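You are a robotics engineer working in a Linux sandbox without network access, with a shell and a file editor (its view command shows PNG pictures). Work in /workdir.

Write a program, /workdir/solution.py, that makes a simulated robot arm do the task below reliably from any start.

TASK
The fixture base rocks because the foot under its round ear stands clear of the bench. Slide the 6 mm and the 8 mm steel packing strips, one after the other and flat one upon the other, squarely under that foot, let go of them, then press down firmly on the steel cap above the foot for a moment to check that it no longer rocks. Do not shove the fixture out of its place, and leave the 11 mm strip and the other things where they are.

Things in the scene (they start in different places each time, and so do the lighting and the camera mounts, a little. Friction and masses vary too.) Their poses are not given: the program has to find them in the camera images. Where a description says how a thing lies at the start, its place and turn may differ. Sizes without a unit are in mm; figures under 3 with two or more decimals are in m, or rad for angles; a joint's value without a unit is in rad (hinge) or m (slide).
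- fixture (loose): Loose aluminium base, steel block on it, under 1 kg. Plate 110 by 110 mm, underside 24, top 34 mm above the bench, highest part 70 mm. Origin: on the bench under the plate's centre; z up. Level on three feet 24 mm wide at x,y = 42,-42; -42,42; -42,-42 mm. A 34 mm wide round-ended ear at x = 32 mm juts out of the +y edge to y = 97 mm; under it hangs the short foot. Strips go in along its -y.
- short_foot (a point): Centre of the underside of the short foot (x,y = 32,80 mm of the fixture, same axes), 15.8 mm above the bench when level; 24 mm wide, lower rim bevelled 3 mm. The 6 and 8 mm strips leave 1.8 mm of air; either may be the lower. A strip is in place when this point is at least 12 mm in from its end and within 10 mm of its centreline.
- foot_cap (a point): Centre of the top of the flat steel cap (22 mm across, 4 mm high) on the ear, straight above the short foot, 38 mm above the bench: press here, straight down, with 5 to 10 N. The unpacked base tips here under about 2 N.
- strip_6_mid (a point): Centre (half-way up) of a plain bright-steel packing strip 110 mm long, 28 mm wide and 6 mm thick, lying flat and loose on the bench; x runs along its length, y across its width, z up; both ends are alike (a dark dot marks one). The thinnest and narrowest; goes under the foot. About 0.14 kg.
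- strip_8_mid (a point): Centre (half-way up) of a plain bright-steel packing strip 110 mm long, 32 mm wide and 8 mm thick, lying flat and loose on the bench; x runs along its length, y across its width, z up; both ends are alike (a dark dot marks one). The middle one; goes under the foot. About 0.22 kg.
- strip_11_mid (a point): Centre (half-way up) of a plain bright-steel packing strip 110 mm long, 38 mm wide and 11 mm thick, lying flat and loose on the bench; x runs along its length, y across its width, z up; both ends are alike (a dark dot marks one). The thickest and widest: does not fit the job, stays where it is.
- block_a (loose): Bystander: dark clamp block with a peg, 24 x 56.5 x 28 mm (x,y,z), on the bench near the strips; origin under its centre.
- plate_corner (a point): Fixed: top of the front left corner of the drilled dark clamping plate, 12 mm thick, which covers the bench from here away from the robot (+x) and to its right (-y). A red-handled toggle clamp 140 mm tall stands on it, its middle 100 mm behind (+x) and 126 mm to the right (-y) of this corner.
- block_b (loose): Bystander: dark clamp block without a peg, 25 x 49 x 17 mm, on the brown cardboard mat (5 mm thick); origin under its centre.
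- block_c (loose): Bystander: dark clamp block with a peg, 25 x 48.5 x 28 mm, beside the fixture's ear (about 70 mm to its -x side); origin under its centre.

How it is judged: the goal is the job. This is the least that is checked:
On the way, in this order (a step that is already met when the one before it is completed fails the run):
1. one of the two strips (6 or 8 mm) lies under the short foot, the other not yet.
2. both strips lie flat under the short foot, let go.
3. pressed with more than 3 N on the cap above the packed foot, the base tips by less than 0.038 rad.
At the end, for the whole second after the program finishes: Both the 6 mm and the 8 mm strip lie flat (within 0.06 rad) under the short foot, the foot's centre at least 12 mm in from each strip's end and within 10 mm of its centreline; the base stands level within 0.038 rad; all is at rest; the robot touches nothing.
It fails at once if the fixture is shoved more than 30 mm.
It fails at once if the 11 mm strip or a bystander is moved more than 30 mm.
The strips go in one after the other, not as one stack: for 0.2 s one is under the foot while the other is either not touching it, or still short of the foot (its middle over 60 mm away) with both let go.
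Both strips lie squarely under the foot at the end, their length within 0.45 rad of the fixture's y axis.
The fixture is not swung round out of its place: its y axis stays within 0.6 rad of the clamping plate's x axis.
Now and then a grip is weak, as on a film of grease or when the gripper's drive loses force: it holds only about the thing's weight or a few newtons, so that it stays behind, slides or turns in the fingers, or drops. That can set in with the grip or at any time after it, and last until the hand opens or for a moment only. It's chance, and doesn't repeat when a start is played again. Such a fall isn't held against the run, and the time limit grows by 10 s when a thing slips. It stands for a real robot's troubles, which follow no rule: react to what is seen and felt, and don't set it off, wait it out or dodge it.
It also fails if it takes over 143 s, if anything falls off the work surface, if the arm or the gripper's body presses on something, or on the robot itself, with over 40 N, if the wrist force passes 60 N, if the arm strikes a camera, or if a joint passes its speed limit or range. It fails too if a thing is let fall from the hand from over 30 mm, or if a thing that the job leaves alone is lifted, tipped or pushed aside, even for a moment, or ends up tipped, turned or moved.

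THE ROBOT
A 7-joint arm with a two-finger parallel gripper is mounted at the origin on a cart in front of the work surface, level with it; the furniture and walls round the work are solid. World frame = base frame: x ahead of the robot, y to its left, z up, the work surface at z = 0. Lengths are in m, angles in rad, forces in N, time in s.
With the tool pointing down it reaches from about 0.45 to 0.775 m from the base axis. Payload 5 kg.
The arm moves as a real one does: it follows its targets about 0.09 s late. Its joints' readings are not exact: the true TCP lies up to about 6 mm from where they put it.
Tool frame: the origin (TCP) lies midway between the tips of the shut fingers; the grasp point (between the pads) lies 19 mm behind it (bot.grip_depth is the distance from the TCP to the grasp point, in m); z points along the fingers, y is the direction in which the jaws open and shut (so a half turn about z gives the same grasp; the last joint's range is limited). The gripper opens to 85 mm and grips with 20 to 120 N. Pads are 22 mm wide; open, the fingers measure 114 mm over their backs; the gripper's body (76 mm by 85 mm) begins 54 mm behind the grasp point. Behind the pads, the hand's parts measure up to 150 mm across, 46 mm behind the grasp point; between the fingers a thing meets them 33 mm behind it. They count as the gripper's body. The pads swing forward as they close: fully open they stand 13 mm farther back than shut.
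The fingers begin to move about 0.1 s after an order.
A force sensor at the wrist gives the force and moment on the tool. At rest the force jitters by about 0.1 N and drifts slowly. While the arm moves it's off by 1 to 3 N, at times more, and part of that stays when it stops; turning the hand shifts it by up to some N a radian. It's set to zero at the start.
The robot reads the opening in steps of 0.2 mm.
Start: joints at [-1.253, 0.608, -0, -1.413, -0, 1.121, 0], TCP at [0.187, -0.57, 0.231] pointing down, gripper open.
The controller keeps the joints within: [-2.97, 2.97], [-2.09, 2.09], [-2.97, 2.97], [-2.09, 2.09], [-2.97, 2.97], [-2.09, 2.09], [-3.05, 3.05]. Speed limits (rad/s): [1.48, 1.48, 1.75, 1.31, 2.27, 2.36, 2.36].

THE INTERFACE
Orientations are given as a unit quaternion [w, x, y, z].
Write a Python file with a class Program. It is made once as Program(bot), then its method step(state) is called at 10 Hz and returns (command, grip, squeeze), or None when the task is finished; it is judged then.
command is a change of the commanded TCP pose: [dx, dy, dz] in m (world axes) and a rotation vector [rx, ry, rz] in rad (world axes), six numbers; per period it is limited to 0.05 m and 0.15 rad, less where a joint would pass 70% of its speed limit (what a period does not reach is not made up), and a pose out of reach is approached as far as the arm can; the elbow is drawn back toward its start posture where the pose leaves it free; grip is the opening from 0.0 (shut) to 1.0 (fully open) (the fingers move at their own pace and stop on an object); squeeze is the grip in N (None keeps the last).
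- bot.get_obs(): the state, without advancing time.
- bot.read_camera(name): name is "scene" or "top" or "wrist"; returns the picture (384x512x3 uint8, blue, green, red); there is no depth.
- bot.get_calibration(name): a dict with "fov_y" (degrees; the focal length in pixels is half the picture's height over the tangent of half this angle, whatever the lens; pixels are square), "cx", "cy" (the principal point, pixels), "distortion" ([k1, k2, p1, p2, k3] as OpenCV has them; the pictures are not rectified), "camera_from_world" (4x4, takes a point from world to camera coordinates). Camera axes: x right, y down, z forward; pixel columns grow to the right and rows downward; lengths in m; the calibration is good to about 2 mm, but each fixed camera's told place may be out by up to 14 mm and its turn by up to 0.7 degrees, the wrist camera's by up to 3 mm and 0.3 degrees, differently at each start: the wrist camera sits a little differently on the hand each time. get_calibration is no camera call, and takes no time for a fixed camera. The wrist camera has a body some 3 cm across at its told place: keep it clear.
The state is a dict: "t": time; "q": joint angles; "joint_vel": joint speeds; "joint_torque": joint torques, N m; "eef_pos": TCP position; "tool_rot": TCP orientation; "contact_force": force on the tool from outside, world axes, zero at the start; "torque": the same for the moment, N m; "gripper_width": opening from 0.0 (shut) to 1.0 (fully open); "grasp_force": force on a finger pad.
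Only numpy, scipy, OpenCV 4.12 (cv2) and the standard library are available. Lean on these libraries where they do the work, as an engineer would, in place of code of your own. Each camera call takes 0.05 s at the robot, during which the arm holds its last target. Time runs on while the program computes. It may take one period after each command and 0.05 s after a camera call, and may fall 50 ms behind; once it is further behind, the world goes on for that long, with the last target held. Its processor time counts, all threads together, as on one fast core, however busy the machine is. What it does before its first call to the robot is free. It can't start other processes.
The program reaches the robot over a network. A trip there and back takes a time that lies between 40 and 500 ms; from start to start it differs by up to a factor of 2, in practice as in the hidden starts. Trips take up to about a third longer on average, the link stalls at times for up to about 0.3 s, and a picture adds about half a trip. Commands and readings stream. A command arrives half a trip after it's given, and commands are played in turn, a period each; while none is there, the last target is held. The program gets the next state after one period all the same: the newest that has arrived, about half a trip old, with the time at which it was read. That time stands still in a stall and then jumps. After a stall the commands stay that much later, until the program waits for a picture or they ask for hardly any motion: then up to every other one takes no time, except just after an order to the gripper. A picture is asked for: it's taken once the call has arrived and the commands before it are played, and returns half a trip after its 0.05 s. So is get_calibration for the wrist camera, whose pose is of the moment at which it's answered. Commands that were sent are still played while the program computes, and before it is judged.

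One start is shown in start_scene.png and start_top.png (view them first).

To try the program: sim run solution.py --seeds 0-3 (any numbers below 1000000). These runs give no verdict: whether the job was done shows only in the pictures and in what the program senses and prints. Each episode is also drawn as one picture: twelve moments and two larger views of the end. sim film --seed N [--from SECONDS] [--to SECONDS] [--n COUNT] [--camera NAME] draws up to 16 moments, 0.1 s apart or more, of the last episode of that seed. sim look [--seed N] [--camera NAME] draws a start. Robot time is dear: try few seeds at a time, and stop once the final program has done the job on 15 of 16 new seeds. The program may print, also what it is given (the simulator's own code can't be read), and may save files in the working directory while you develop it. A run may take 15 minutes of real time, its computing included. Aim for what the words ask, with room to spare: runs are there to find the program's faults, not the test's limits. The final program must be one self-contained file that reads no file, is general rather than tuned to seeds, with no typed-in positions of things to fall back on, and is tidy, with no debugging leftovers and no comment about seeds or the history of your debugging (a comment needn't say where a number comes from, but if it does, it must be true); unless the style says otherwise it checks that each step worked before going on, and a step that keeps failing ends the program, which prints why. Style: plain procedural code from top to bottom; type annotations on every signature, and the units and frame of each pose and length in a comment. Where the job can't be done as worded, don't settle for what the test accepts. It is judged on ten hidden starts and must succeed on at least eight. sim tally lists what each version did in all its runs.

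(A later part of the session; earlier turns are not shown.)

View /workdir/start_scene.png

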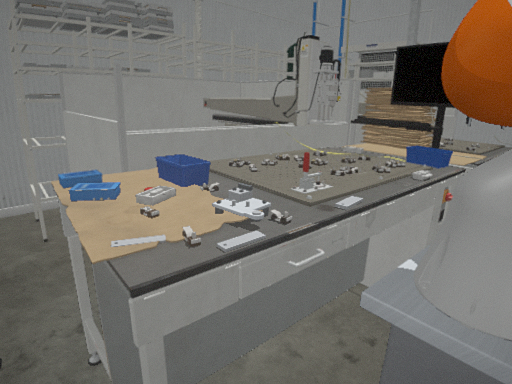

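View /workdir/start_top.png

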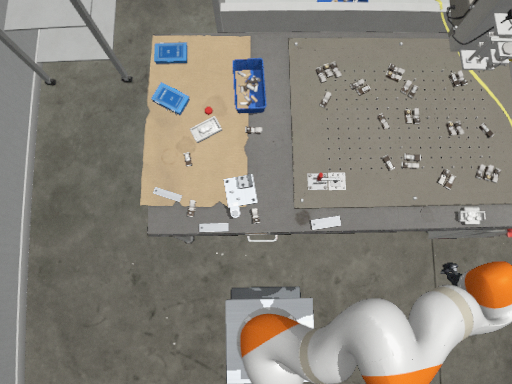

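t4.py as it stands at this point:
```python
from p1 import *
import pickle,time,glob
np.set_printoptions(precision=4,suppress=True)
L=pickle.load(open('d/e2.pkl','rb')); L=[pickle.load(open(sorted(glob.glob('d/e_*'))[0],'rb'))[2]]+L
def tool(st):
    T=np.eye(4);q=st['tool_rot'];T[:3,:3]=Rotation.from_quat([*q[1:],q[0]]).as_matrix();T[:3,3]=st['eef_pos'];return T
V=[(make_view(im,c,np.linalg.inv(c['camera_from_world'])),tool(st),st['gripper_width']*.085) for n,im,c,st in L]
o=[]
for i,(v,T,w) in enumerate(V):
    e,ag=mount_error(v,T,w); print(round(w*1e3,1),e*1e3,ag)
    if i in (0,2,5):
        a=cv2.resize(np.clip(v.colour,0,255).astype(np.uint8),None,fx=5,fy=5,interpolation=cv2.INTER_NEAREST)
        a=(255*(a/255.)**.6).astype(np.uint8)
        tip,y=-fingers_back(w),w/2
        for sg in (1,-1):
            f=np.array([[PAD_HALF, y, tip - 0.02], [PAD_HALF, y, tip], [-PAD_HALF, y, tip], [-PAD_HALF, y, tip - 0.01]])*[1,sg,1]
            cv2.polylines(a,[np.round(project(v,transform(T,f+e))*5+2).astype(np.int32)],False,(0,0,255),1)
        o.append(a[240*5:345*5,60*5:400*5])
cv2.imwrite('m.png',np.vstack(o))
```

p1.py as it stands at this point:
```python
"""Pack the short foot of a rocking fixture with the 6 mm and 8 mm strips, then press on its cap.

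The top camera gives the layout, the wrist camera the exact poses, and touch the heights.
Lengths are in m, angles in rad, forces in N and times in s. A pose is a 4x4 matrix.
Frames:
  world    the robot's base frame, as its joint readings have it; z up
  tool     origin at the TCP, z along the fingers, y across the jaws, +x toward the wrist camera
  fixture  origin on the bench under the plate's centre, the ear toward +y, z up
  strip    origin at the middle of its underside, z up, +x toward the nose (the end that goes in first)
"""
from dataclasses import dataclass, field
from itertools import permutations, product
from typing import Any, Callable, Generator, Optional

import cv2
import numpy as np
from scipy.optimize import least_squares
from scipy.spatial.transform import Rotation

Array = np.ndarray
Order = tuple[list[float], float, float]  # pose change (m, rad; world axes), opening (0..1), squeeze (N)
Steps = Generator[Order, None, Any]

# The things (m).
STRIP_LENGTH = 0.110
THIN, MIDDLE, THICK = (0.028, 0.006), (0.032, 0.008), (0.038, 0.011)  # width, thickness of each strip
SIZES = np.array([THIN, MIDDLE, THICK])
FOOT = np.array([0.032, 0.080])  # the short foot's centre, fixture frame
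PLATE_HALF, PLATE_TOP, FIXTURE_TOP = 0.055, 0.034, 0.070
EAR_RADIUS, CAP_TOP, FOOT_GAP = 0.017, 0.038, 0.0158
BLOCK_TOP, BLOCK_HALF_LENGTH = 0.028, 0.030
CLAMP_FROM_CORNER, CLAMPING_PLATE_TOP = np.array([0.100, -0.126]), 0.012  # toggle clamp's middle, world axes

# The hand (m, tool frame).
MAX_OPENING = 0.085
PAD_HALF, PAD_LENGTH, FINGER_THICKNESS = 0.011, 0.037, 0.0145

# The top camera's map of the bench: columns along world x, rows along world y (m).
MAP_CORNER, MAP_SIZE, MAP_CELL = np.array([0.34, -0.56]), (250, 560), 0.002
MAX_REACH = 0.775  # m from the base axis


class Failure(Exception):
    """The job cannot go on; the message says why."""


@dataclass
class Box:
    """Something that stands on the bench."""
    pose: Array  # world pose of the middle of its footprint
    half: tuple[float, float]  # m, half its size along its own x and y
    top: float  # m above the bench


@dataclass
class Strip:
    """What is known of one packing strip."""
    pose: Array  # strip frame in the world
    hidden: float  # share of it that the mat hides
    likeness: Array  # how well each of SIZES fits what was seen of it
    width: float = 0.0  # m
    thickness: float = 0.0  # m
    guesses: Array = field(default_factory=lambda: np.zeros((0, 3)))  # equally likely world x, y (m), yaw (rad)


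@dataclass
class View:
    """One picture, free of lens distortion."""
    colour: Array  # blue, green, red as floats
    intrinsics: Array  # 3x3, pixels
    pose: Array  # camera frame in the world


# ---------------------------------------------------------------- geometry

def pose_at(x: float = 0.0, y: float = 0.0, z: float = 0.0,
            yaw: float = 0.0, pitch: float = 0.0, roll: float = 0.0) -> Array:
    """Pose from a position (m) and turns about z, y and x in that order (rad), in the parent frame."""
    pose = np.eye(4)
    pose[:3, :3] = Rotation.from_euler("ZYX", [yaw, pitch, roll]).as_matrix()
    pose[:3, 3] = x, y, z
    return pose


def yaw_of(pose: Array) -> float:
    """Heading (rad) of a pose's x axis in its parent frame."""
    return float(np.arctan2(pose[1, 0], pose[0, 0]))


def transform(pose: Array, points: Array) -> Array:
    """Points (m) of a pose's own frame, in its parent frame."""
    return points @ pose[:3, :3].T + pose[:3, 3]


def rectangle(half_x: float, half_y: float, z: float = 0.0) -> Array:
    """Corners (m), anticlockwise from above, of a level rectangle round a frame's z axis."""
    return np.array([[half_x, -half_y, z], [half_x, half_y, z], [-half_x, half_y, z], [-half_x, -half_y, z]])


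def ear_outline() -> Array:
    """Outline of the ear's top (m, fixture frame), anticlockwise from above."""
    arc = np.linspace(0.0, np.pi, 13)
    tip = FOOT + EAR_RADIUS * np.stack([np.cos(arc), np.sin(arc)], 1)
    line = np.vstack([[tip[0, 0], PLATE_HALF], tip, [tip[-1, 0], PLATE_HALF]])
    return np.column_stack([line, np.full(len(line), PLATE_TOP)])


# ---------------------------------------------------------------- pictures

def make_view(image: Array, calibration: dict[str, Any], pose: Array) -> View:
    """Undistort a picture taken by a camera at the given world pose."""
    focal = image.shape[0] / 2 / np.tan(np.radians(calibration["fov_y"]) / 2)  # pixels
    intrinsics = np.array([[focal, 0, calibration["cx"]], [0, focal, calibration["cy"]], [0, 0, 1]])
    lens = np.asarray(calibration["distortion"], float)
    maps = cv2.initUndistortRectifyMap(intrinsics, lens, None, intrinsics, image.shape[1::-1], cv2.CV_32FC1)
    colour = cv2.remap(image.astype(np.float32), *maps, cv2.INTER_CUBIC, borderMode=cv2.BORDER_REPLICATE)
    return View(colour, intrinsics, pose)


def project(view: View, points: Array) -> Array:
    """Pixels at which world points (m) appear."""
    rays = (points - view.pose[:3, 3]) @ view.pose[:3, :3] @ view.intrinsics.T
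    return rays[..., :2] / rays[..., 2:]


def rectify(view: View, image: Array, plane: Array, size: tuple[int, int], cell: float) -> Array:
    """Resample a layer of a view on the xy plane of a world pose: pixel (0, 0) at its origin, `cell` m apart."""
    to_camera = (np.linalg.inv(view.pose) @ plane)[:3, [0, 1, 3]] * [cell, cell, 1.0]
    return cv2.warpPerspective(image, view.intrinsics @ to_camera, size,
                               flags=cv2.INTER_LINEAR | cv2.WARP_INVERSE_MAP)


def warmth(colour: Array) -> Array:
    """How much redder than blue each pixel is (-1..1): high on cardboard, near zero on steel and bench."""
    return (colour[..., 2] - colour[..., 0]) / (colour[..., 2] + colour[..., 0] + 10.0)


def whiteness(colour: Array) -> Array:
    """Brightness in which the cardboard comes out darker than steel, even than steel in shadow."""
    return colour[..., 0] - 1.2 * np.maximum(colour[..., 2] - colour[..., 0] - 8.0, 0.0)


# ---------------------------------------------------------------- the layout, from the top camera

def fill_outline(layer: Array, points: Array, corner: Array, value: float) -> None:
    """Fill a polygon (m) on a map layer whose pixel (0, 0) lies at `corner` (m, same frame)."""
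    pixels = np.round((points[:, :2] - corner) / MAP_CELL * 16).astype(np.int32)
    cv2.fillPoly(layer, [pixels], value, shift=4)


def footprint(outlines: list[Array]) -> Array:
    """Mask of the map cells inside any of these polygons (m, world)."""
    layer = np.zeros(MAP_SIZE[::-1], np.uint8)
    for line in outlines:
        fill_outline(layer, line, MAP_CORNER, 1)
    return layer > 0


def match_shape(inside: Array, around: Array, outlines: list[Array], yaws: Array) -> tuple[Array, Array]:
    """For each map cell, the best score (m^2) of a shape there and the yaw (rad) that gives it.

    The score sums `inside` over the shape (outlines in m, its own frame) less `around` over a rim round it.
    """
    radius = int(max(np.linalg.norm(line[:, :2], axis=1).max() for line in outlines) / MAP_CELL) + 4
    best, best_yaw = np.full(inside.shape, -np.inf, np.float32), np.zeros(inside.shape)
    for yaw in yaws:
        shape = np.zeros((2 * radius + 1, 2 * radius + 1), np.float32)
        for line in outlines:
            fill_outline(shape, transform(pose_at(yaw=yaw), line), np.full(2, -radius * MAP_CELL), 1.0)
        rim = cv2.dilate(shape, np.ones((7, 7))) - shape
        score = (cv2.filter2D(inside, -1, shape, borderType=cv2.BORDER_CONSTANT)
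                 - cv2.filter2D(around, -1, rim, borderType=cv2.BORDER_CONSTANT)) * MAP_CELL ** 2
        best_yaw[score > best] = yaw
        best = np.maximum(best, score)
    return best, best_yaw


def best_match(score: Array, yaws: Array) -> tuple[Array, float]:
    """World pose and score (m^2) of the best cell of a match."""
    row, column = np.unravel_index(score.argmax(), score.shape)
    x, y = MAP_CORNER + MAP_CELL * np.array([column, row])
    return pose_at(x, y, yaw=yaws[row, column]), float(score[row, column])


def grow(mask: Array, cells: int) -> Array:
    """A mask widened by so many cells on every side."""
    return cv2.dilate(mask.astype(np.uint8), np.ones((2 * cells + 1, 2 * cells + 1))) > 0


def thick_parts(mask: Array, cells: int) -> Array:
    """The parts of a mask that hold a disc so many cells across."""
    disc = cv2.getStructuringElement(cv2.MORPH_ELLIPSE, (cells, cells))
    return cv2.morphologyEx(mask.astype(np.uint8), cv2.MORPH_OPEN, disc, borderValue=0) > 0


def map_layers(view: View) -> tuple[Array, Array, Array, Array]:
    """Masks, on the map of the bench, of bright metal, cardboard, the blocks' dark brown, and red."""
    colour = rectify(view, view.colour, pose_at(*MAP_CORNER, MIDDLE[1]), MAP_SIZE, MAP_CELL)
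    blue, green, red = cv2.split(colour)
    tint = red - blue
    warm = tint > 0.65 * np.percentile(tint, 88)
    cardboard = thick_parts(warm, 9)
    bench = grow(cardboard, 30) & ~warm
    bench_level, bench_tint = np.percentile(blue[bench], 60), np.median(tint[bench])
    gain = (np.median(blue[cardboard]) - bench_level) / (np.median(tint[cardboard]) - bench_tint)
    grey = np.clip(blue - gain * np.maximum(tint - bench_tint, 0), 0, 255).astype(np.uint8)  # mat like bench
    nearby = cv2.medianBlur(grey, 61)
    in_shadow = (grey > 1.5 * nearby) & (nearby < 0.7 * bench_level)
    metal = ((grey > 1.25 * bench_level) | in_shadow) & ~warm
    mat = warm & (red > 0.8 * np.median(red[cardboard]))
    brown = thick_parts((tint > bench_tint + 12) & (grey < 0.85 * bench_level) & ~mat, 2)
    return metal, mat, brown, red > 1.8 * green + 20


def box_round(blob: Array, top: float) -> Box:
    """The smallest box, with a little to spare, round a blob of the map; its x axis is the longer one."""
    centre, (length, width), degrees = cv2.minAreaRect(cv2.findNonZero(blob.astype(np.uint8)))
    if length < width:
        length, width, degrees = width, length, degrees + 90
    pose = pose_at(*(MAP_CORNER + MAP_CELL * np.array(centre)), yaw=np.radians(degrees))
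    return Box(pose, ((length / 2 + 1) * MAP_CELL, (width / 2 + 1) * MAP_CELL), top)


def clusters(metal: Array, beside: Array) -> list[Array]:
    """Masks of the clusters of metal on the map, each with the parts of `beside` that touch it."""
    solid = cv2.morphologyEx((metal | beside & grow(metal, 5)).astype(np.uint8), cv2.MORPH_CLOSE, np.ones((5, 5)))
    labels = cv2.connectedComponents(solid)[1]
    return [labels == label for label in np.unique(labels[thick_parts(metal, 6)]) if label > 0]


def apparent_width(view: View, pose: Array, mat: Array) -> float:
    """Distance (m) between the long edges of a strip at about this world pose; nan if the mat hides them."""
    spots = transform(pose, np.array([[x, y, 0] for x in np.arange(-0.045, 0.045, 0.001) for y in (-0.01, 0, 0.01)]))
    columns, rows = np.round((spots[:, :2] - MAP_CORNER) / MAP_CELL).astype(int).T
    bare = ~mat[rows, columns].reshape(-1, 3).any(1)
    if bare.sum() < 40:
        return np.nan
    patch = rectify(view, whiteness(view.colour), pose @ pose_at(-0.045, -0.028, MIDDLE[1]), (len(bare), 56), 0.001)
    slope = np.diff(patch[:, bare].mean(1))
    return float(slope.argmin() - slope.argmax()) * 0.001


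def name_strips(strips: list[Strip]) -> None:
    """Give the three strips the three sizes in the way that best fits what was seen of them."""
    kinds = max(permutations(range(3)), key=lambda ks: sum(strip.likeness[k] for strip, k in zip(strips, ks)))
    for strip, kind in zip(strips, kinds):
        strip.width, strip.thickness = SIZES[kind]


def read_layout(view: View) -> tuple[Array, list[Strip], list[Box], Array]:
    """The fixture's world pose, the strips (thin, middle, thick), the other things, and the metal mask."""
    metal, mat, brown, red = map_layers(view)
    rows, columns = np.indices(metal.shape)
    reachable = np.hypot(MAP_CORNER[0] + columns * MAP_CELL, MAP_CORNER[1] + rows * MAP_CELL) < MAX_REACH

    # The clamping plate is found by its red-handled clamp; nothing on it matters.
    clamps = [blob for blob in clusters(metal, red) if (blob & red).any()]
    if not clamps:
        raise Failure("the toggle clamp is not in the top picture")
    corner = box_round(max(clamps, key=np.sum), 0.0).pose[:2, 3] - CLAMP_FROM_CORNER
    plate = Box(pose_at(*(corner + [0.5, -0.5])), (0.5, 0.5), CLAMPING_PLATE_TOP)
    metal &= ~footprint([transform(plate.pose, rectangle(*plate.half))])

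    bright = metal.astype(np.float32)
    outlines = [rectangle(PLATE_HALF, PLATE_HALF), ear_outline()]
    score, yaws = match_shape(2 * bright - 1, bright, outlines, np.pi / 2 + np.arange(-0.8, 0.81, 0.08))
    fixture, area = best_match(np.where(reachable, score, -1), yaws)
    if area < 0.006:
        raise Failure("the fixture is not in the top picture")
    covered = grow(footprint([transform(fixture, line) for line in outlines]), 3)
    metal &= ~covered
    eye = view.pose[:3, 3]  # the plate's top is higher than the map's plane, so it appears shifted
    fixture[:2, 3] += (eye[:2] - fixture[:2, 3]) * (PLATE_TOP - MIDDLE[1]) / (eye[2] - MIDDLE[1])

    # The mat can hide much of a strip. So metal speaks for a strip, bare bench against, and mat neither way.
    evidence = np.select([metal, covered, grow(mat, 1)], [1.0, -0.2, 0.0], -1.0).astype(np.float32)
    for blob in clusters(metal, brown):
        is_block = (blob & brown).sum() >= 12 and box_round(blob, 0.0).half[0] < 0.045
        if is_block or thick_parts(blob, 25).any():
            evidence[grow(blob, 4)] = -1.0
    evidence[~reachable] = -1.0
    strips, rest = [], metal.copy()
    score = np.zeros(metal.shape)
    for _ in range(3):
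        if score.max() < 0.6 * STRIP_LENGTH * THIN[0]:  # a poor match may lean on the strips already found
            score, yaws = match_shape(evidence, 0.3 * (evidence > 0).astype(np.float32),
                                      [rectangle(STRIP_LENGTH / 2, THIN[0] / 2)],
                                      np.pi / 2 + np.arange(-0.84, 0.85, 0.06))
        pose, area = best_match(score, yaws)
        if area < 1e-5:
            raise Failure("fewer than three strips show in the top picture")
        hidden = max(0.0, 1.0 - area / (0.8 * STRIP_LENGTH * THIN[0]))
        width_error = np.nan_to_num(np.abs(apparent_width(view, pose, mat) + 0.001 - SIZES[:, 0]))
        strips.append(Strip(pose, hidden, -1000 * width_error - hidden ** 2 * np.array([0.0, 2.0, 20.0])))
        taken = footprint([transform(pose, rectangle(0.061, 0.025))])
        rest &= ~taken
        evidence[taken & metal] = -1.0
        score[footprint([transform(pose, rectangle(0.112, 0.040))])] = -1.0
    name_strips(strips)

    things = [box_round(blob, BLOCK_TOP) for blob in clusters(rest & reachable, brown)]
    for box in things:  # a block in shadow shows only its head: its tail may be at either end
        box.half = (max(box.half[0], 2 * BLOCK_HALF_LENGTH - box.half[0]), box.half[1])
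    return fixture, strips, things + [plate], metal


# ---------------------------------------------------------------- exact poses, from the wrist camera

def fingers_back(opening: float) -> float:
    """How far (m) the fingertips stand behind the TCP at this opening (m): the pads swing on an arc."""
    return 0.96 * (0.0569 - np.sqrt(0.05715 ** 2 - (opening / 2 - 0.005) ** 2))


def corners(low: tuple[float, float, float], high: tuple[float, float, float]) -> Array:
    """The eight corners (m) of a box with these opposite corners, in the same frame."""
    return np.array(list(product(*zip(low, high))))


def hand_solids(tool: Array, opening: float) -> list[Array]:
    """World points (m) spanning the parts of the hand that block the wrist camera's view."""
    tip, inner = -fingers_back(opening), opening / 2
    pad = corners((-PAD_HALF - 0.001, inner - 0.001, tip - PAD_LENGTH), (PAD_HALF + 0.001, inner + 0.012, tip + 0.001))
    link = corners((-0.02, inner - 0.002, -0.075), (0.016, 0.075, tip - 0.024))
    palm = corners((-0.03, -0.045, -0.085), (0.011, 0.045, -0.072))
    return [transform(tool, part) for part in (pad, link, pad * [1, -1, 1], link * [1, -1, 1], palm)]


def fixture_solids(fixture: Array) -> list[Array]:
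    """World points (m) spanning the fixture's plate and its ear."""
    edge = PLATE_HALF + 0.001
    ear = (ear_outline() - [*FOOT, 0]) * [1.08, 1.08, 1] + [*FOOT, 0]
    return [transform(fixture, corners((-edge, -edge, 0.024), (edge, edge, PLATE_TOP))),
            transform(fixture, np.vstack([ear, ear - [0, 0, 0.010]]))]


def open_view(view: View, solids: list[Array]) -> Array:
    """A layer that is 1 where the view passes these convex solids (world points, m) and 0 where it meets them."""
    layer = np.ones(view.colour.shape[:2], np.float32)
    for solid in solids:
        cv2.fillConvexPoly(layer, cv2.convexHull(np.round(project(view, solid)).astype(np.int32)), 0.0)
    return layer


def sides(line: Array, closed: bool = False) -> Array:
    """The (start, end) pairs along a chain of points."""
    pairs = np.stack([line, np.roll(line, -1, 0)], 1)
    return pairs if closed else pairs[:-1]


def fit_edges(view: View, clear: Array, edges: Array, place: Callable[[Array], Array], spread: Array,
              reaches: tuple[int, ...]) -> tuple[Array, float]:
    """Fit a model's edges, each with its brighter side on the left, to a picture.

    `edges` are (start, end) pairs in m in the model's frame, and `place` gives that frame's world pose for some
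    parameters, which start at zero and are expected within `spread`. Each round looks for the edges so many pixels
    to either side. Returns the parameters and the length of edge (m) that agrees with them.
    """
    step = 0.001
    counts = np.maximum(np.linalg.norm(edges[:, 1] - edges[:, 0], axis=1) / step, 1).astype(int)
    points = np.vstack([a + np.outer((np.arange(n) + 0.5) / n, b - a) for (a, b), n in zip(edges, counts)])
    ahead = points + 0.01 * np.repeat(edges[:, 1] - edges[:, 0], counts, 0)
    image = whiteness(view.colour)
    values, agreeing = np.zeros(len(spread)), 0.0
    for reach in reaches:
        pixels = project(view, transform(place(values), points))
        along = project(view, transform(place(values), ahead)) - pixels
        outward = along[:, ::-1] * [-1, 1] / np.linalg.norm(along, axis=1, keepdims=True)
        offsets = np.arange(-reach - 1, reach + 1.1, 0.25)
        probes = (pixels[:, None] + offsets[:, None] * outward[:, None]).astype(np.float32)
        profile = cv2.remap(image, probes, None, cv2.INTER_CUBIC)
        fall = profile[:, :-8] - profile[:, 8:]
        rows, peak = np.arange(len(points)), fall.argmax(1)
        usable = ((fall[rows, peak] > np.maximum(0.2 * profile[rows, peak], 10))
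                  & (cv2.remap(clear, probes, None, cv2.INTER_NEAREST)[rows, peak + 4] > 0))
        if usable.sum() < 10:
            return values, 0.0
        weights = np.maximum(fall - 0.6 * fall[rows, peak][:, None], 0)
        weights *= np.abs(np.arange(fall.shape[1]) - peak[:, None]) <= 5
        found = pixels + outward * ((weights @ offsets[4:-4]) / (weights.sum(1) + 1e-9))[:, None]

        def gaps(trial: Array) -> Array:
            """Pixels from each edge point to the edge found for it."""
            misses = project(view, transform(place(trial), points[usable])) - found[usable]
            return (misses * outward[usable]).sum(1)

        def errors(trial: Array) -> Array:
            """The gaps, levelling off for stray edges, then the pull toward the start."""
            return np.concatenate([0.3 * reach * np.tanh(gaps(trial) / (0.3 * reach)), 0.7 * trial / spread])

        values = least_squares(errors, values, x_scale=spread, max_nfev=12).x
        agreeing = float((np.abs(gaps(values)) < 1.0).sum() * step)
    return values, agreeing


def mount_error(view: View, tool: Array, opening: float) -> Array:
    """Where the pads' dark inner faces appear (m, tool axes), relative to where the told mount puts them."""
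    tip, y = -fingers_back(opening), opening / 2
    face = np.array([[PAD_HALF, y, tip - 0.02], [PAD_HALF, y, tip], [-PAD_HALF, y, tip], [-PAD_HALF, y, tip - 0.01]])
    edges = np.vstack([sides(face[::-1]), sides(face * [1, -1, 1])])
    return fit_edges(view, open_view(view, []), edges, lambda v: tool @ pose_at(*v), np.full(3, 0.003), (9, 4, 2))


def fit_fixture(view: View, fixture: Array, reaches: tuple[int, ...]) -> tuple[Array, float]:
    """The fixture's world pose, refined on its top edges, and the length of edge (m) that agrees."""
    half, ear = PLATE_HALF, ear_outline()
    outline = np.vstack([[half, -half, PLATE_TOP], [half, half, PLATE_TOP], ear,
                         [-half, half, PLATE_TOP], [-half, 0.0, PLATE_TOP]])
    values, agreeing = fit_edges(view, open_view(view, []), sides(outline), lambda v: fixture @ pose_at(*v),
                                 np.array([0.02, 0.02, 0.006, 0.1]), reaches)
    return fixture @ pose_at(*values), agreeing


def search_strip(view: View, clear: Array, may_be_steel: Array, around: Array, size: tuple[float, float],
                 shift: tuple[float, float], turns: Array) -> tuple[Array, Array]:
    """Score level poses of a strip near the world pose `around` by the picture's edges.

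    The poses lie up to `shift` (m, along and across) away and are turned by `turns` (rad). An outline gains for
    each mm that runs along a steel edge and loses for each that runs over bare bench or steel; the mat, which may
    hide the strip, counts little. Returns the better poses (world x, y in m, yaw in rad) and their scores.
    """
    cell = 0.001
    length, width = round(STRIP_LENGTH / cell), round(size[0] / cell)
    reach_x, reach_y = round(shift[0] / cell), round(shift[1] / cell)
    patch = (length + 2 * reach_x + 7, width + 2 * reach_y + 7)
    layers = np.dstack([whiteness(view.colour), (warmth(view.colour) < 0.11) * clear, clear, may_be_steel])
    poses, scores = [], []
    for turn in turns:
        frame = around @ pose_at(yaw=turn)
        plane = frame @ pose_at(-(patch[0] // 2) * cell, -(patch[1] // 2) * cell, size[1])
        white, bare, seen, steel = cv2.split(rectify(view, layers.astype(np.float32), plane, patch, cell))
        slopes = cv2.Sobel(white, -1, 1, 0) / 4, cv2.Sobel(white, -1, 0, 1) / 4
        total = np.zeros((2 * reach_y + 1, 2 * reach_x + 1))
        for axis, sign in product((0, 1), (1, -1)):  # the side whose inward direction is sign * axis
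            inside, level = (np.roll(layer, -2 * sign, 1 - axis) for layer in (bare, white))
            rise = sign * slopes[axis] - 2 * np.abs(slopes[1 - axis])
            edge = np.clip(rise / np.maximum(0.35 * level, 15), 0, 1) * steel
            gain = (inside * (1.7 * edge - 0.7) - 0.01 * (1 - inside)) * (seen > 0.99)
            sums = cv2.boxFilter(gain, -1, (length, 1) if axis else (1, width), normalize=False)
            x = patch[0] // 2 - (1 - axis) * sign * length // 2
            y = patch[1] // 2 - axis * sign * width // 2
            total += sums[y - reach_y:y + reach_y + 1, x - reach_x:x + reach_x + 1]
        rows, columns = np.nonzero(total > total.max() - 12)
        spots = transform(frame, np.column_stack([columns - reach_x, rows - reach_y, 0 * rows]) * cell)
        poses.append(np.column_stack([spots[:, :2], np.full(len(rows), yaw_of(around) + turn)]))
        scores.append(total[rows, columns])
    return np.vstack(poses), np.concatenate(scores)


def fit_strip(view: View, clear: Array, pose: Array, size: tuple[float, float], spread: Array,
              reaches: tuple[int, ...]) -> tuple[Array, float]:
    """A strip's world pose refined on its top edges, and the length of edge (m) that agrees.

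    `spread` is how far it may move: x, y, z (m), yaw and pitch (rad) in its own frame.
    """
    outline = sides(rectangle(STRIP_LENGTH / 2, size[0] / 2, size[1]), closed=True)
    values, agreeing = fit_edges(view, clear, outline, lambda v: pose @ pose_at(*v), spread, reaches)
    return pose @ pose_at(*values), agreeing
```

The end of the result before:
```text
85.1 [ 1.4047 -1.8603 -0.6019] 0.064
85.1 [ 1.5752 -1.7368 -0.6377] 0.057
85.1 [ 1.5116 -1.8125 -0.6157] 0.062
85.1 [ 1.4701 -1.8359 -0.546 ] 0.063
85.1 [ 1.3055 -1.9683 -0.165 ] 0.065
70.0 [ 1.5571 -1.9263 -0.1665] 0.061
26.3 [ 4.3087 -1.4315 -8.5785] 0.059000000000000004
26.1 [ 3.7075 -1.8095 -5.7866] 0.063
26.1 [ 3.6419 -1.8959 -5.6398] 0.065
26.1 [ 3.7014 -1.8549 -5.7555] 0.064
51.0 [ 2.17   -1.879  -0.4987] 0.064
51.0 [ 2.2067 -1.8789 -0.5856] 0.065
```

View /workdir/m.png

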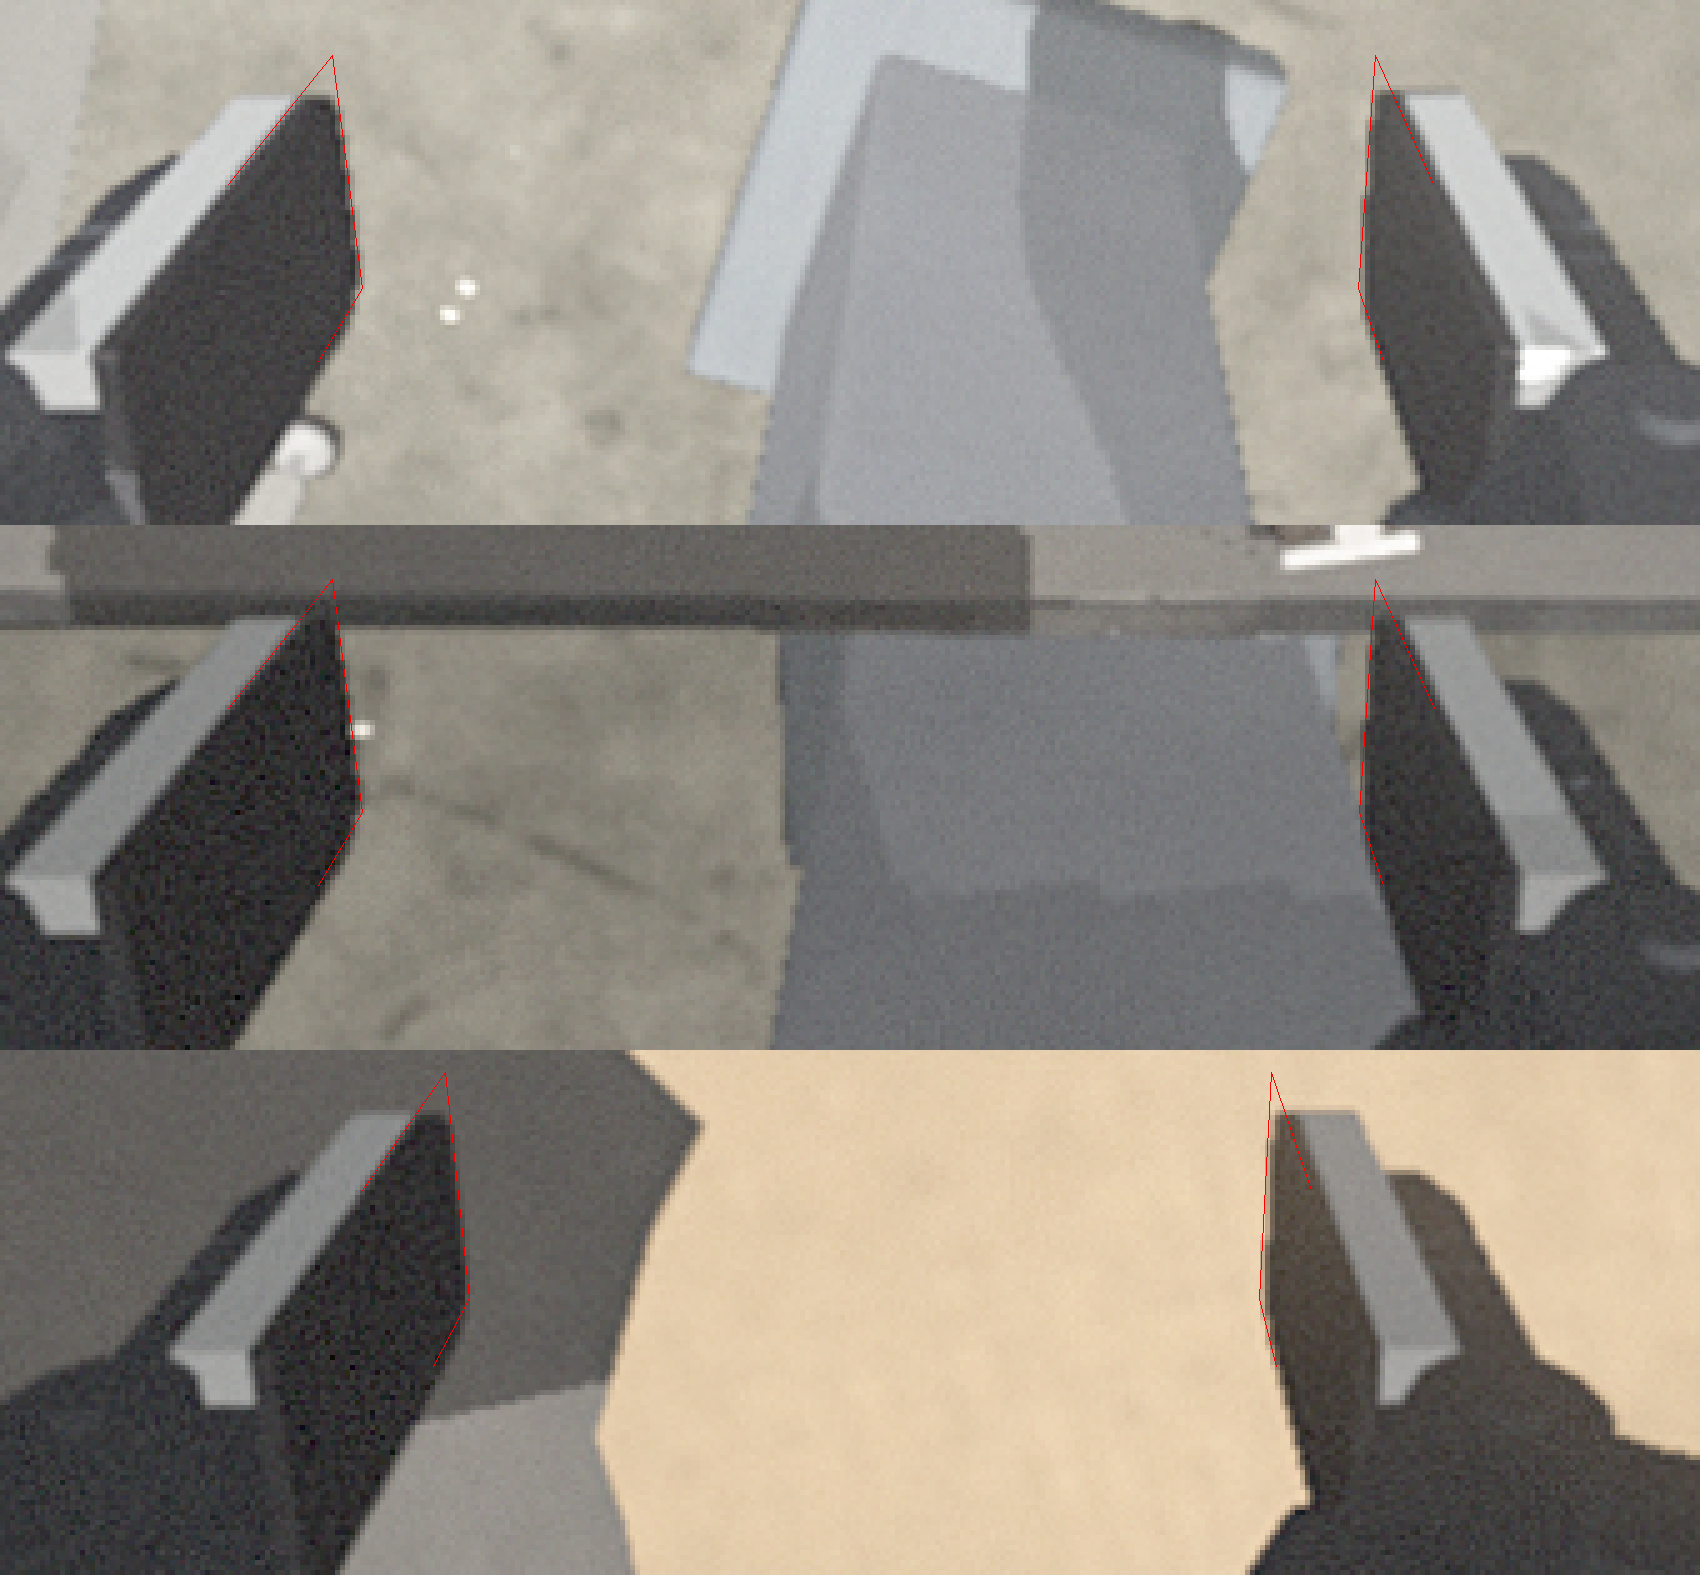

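```bash
cd /workdir; python3 - <<'E'
s=open('p1.py').read()
a=s.index("    face = np.array([[PAD"); b=s.index("    edges = np.vstack([sides(face")
s=s[:a]+'''    face = np.array([[PAD_HALF, y + RUBBER, tip - 0.03], [PAD_HALF, y + RUBBER, tip], [PAD_HALF, y, tip],
                     [-PAD_HALF, y, tip], [-PAD_HALF, y, tip - 0.03]])
'''+s[b:]
s=s.replace("0.011, 0.037, 0.0145\n","0.011, 0.037, 0.0145\nRUBBER = 0.0013  # thickness of the pads' dark facing\n")
open('p1.py','w').write(s)
E
cat >> t4.py <<'E'
import p1
for r in (.0008,.001,.0013,.0016,.002):
    p1.RUBBER=r; print(r,[(mount_error(*V[i])[0]*1e3,round(mount_error(*V[i])[1],3)) for i in (0,2,10)])
E
python3 t4.py
```

View /workdir/m.png

```text
85.1 [ 0.0904 -1.7622 -0.7205] 0.14300000000000002
85.1 [ 0.0734 -1.7231 -0.6922] 0.145
85.1 [ 0.1185 -1.7376 -0.7447] 0.147
85.1 [ 0.1307 -1.7551 -0.5449] 0.14300000000000002
85.1 [ 0.0855 -1.7399 -0.5064] 0.138
70.0 [ 0.1112 -1.7548 -0.5706] 0.14400000000000002
26.3 [ 0.4495 -1.6736 -7.8086] 0.147
26.1 [ 0.719  -1.698  -6.2853] 0.156
26.1 [ 0.6635 -1.7823 -6.3097] 0.155
26.1 [ 0.7089 -1.7535 -6.3179] 0.154
51.0 [ 0.2211 -1.7806 -0.7272] 0.149
51.0 [ 0.2747 -1.8126 -0.7017] 0.148
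0.0008 [(array([ 0.752 , -1.6175, -0.9953]), 0.126), (array([ 0.809 , -1.608 , -0.9389]), 0.134), (array([ 0.8414, -1.8759, -0.4964]), 0.113)]
0.001 [(array([ 0.4234, -1.6998, -0.7931]), 0.14), (array([ 0.4746, -1.674 , -0.783 ]), 0.145), (array([ 0.6225, -1.7881, -0.7256]), 0.147)]
0.0013 [(array([ 0.0904, -1.7622, -0.7205]), 0.143), (array([ 0.1185, -1.7376, -0.7447]), 0.147), (array([ 0.2211, -1.7806, -0.7272]), 0.149)]
0.0016 [(array([-0.2566, -1.8083, -0.7167]), 0.143), (array([-0.1883, -1.7879, -0.6354]), 0.145), (array([-0.302 , -1.8535, -0.6678]), 0.154)]
0.002 [(array([-0.9251, -1.8936, -0.6123]), 0.105), (array([-0.8681, -1.8665, -0.5596]), 0.111), (array([-1.2121, -1.9679, -0.3413]), 0.144)]
```

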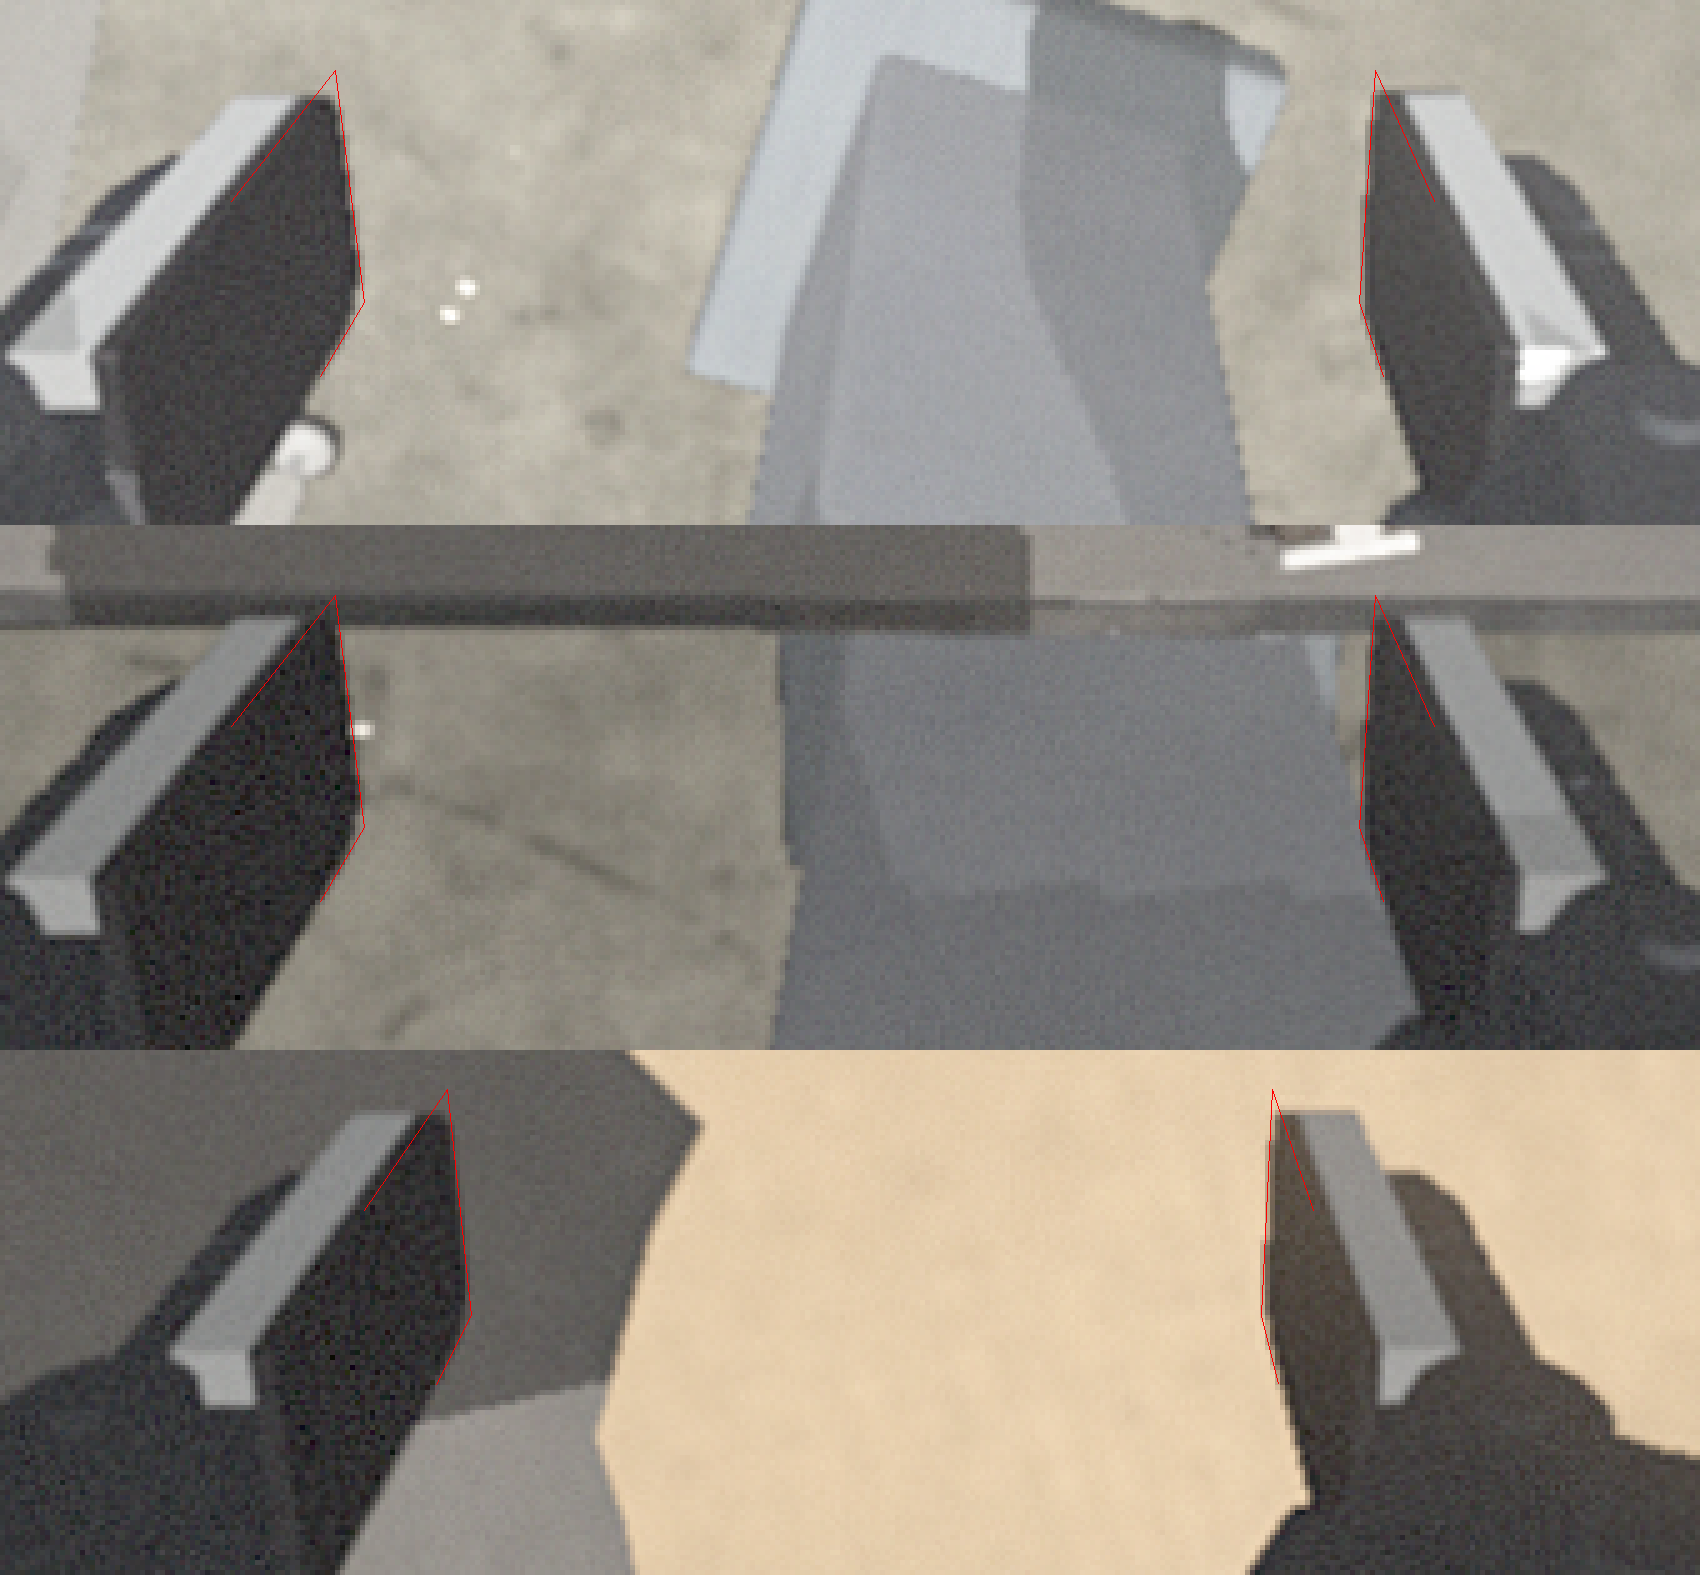

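```bash
cd /workdir; python3 - <<'E'
s=open('p1.py').read()
a=s.index("    tip, y = -fingers_back(opening), opening / 2\n    face"); b=s.index("    edges = np.vstack([sides(face")
s=s[:a]+'''    x, y, tip = RUBBER[0] / 2, opening / 2, -fingers_back(opening)
    face = np.array([[x, y + RUBBER[1], tip - 0.03], [x, y + RUBBER[1], tip], [x, y, tip],
                     [-x, y, tip], [-x, y, tip - 0.03]])
'''+s[b:]
s=s.replace("RUBBER = 0.0013  # thickness of the pads' dark facing","RUBBER = (0.020, 0.0022)  # width and thickness of the pads' dark facing")
open('p1.py','w').write(s)
E
sed -i '/^import p1/,$d' t4.py; cat >> t4.py <<'E'
import p1
for h in (.019,.020,.021):
  for r in (.0018,.0022,.0026):
    p1.RUBBER=(h,r); print(h,r,[(mount_error(*V[i])[0]*1e3,round(mount_error(*V[i])[1],3)) for i in (0,2,10)])
E
python3 t4.py; python3 t3.py | grep -v ^mount
```

```text
85.1 [-0.2781 -1.9499 -0.4991] 0.124
85.1 [-0.2557 -1.9302 -0.3082] 0.12
85.1 [-0.2324 -1.9264 -0.4764] 0.121
85.1 [-0.2443 -1.918  -0.5108] 0.127
85.1 [-0.2414 -1.9538 -0.1902] 0.121
70.0 [-0.4911 -1.9533 -0.1702] 0.138
26.3 [-2.4689 -2.4017 -3.6318] 0.109
26.1 [-0.6835 -1.7604 -5.928 ] 0.121
26.1 [-0.6797 -1.8479 -5.8061] 0.121
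26.1 [-0.6449 -1.8198 -5.8449] 0.11800000000000001
51.0 [-0.7153 -1.8985 -0.6011] 0.16
51.0 [-0.6876 -1.9251 -0.9924] 0.158
0.019 0.0018 [(array([ 0.8335, -1.8519, -0.5929]), 0.097), (array([ 0.8795, -1.8278, -0.5666]), 0.098), (array([ 0.5567, -1.9687, -0.2227]), 0.126)]
0.019 0.0022 [(array([ 0.2301, -1.9537, -0.4812]), 0.113), (array([ 0.2811, -1.9276, -0.4827]), 0.106), (array([-0.3008, -2.0595,  0.0754]), 0.13)]
0.019 0.0026 [(array([-0.3733, -2.0588, -0.3761]), 0.123), (array([-0.3305, -2.043 , -0.2315]), 0.119), (array([-0.6806, -1.8861, -0.4162]), 0.122)]
0.02 0.0018 [(array([ 0.3104, -1.8724, -0.6176]), 0.119), (array([ 0.3697, -1.8415, -0.5809]), 0.116), (array([ 0.0889, -1.939 , -0.3337]), 0.13)]
0.02 0.0022 [(array([-0.2781, -1.9499, -0.4991]), 0.124), (array([-0.2324, -1.9264, -0.4764]), 0.121), (array([-0.7153, -1.8985, -0.6011]), 0.16)]
0.02 0.0026 [(array([-0.837 , -1.9218, -0.5561]), 0.149), (array([-0.9631, -1.8622, -0.6632]), 0.153), (array([-1.0067, -1.8271, -0.5978]), 0.13)]
0.021 0.0018 [(array([-0.2203, -1.824 , -0.6539]), 0.145), (array([-0.1833, -1.7992, -0.6291]), 0.147), (array([-0.3958, -1.8817, -0.505 ]), 0.155)]
0.021 0.0022 [(array([-0.6844, -1.9126, -0.5783]), 0.147), (array([-0.62  , -1.8616, -0.5942]), 0.146), (array([-0.7589, -1.8332, -0.6546]), 0.13)]
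0.021 0.0026 [(array([-1.3057, -2.067 , -0.355 ]), 0.123), (array([-1.2314, -2.0631, -0.1214]), 0.115), (array([-1.3384, -1.7618, -0.832 ]), 0.117)]
[ 0.5252  0.0341 -0.0003] 1.7060669974678053 0.332 0.030712604522705078
0 [0.028 0.006] [ 0.4147 -0.2194  1.8308] 36.25633430480957 2 0.0630180835723877
0 [0.032 0.008] [ 0.4234 -0.217   1.8308] 48.82484245300293 3 0.06535577774047852
0 [0.038 0.011] [ 0.4214 -0.2176  1.8308] 188.90766716003418 1 0.06870818138122559
[ 0.4205 -0.2178  0.0014] 0.263 0.018471240997314453
2 [0.028 0.006] [0.435  0.3271 1.5208] 80.21194648742676 2 0.06404876708984375
2 [0.032 0.008] [0.438  0.327  1.5208] 185.1227741241455 1 0.06899499893188477
2 [0.038 0.011] [0.4419 0.3258 1.5208] 60.37887001037598 1 0.06984639167785645
[0.4375 0.3272 0.0021] 0.193 0.01804208755493164
4 [0.028 0.006] [0.535  0.1797 1.3108] 44.93058130145073 6 0.09002971649169922
4 [0.032 0.008] [0.5333 0.1812 1.3108] 45.14906316995621 7 0.09446024894714355
4 [0.038 0.011] [0.5313 0.1817 1.3408] 42.94484090805054 5 0.09638094902038574
[ 0.5348  0.1795 -0.0017] 0.076 0.020462751388549805
10 [0.028 0.006] [0.441 0.2   0.01 ] 221.46052360534668 1 0.0776069164276123
10 [0.032 0.008] [0.442 0.202 0.01 ] 38.13938617706299 1 0.07543325424194336
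10 [0.038 0.011] [0.4449 0.205  0.01  ] 24.80526351928711 2 0.08256649971008301
[0.4407 0.1998 0.0014] 0.26 0.018524646759033203
hand [ 0.0008 -0.0002  0.0046] [ 0.9998 -0.0075  0.0159] 0.147
hand [ 0.0008 -0.0001  0.0034] [ 0.9999 -0.0063  0.0099] 0.148
hand [ 0.0008 -0.      0.0032] [ 1.     -0.0053  0.0034] 0.158
hand [ 0.0011 -0.      0.003 ] [ 1.     -0.0043 -0.0047] 0.23
```

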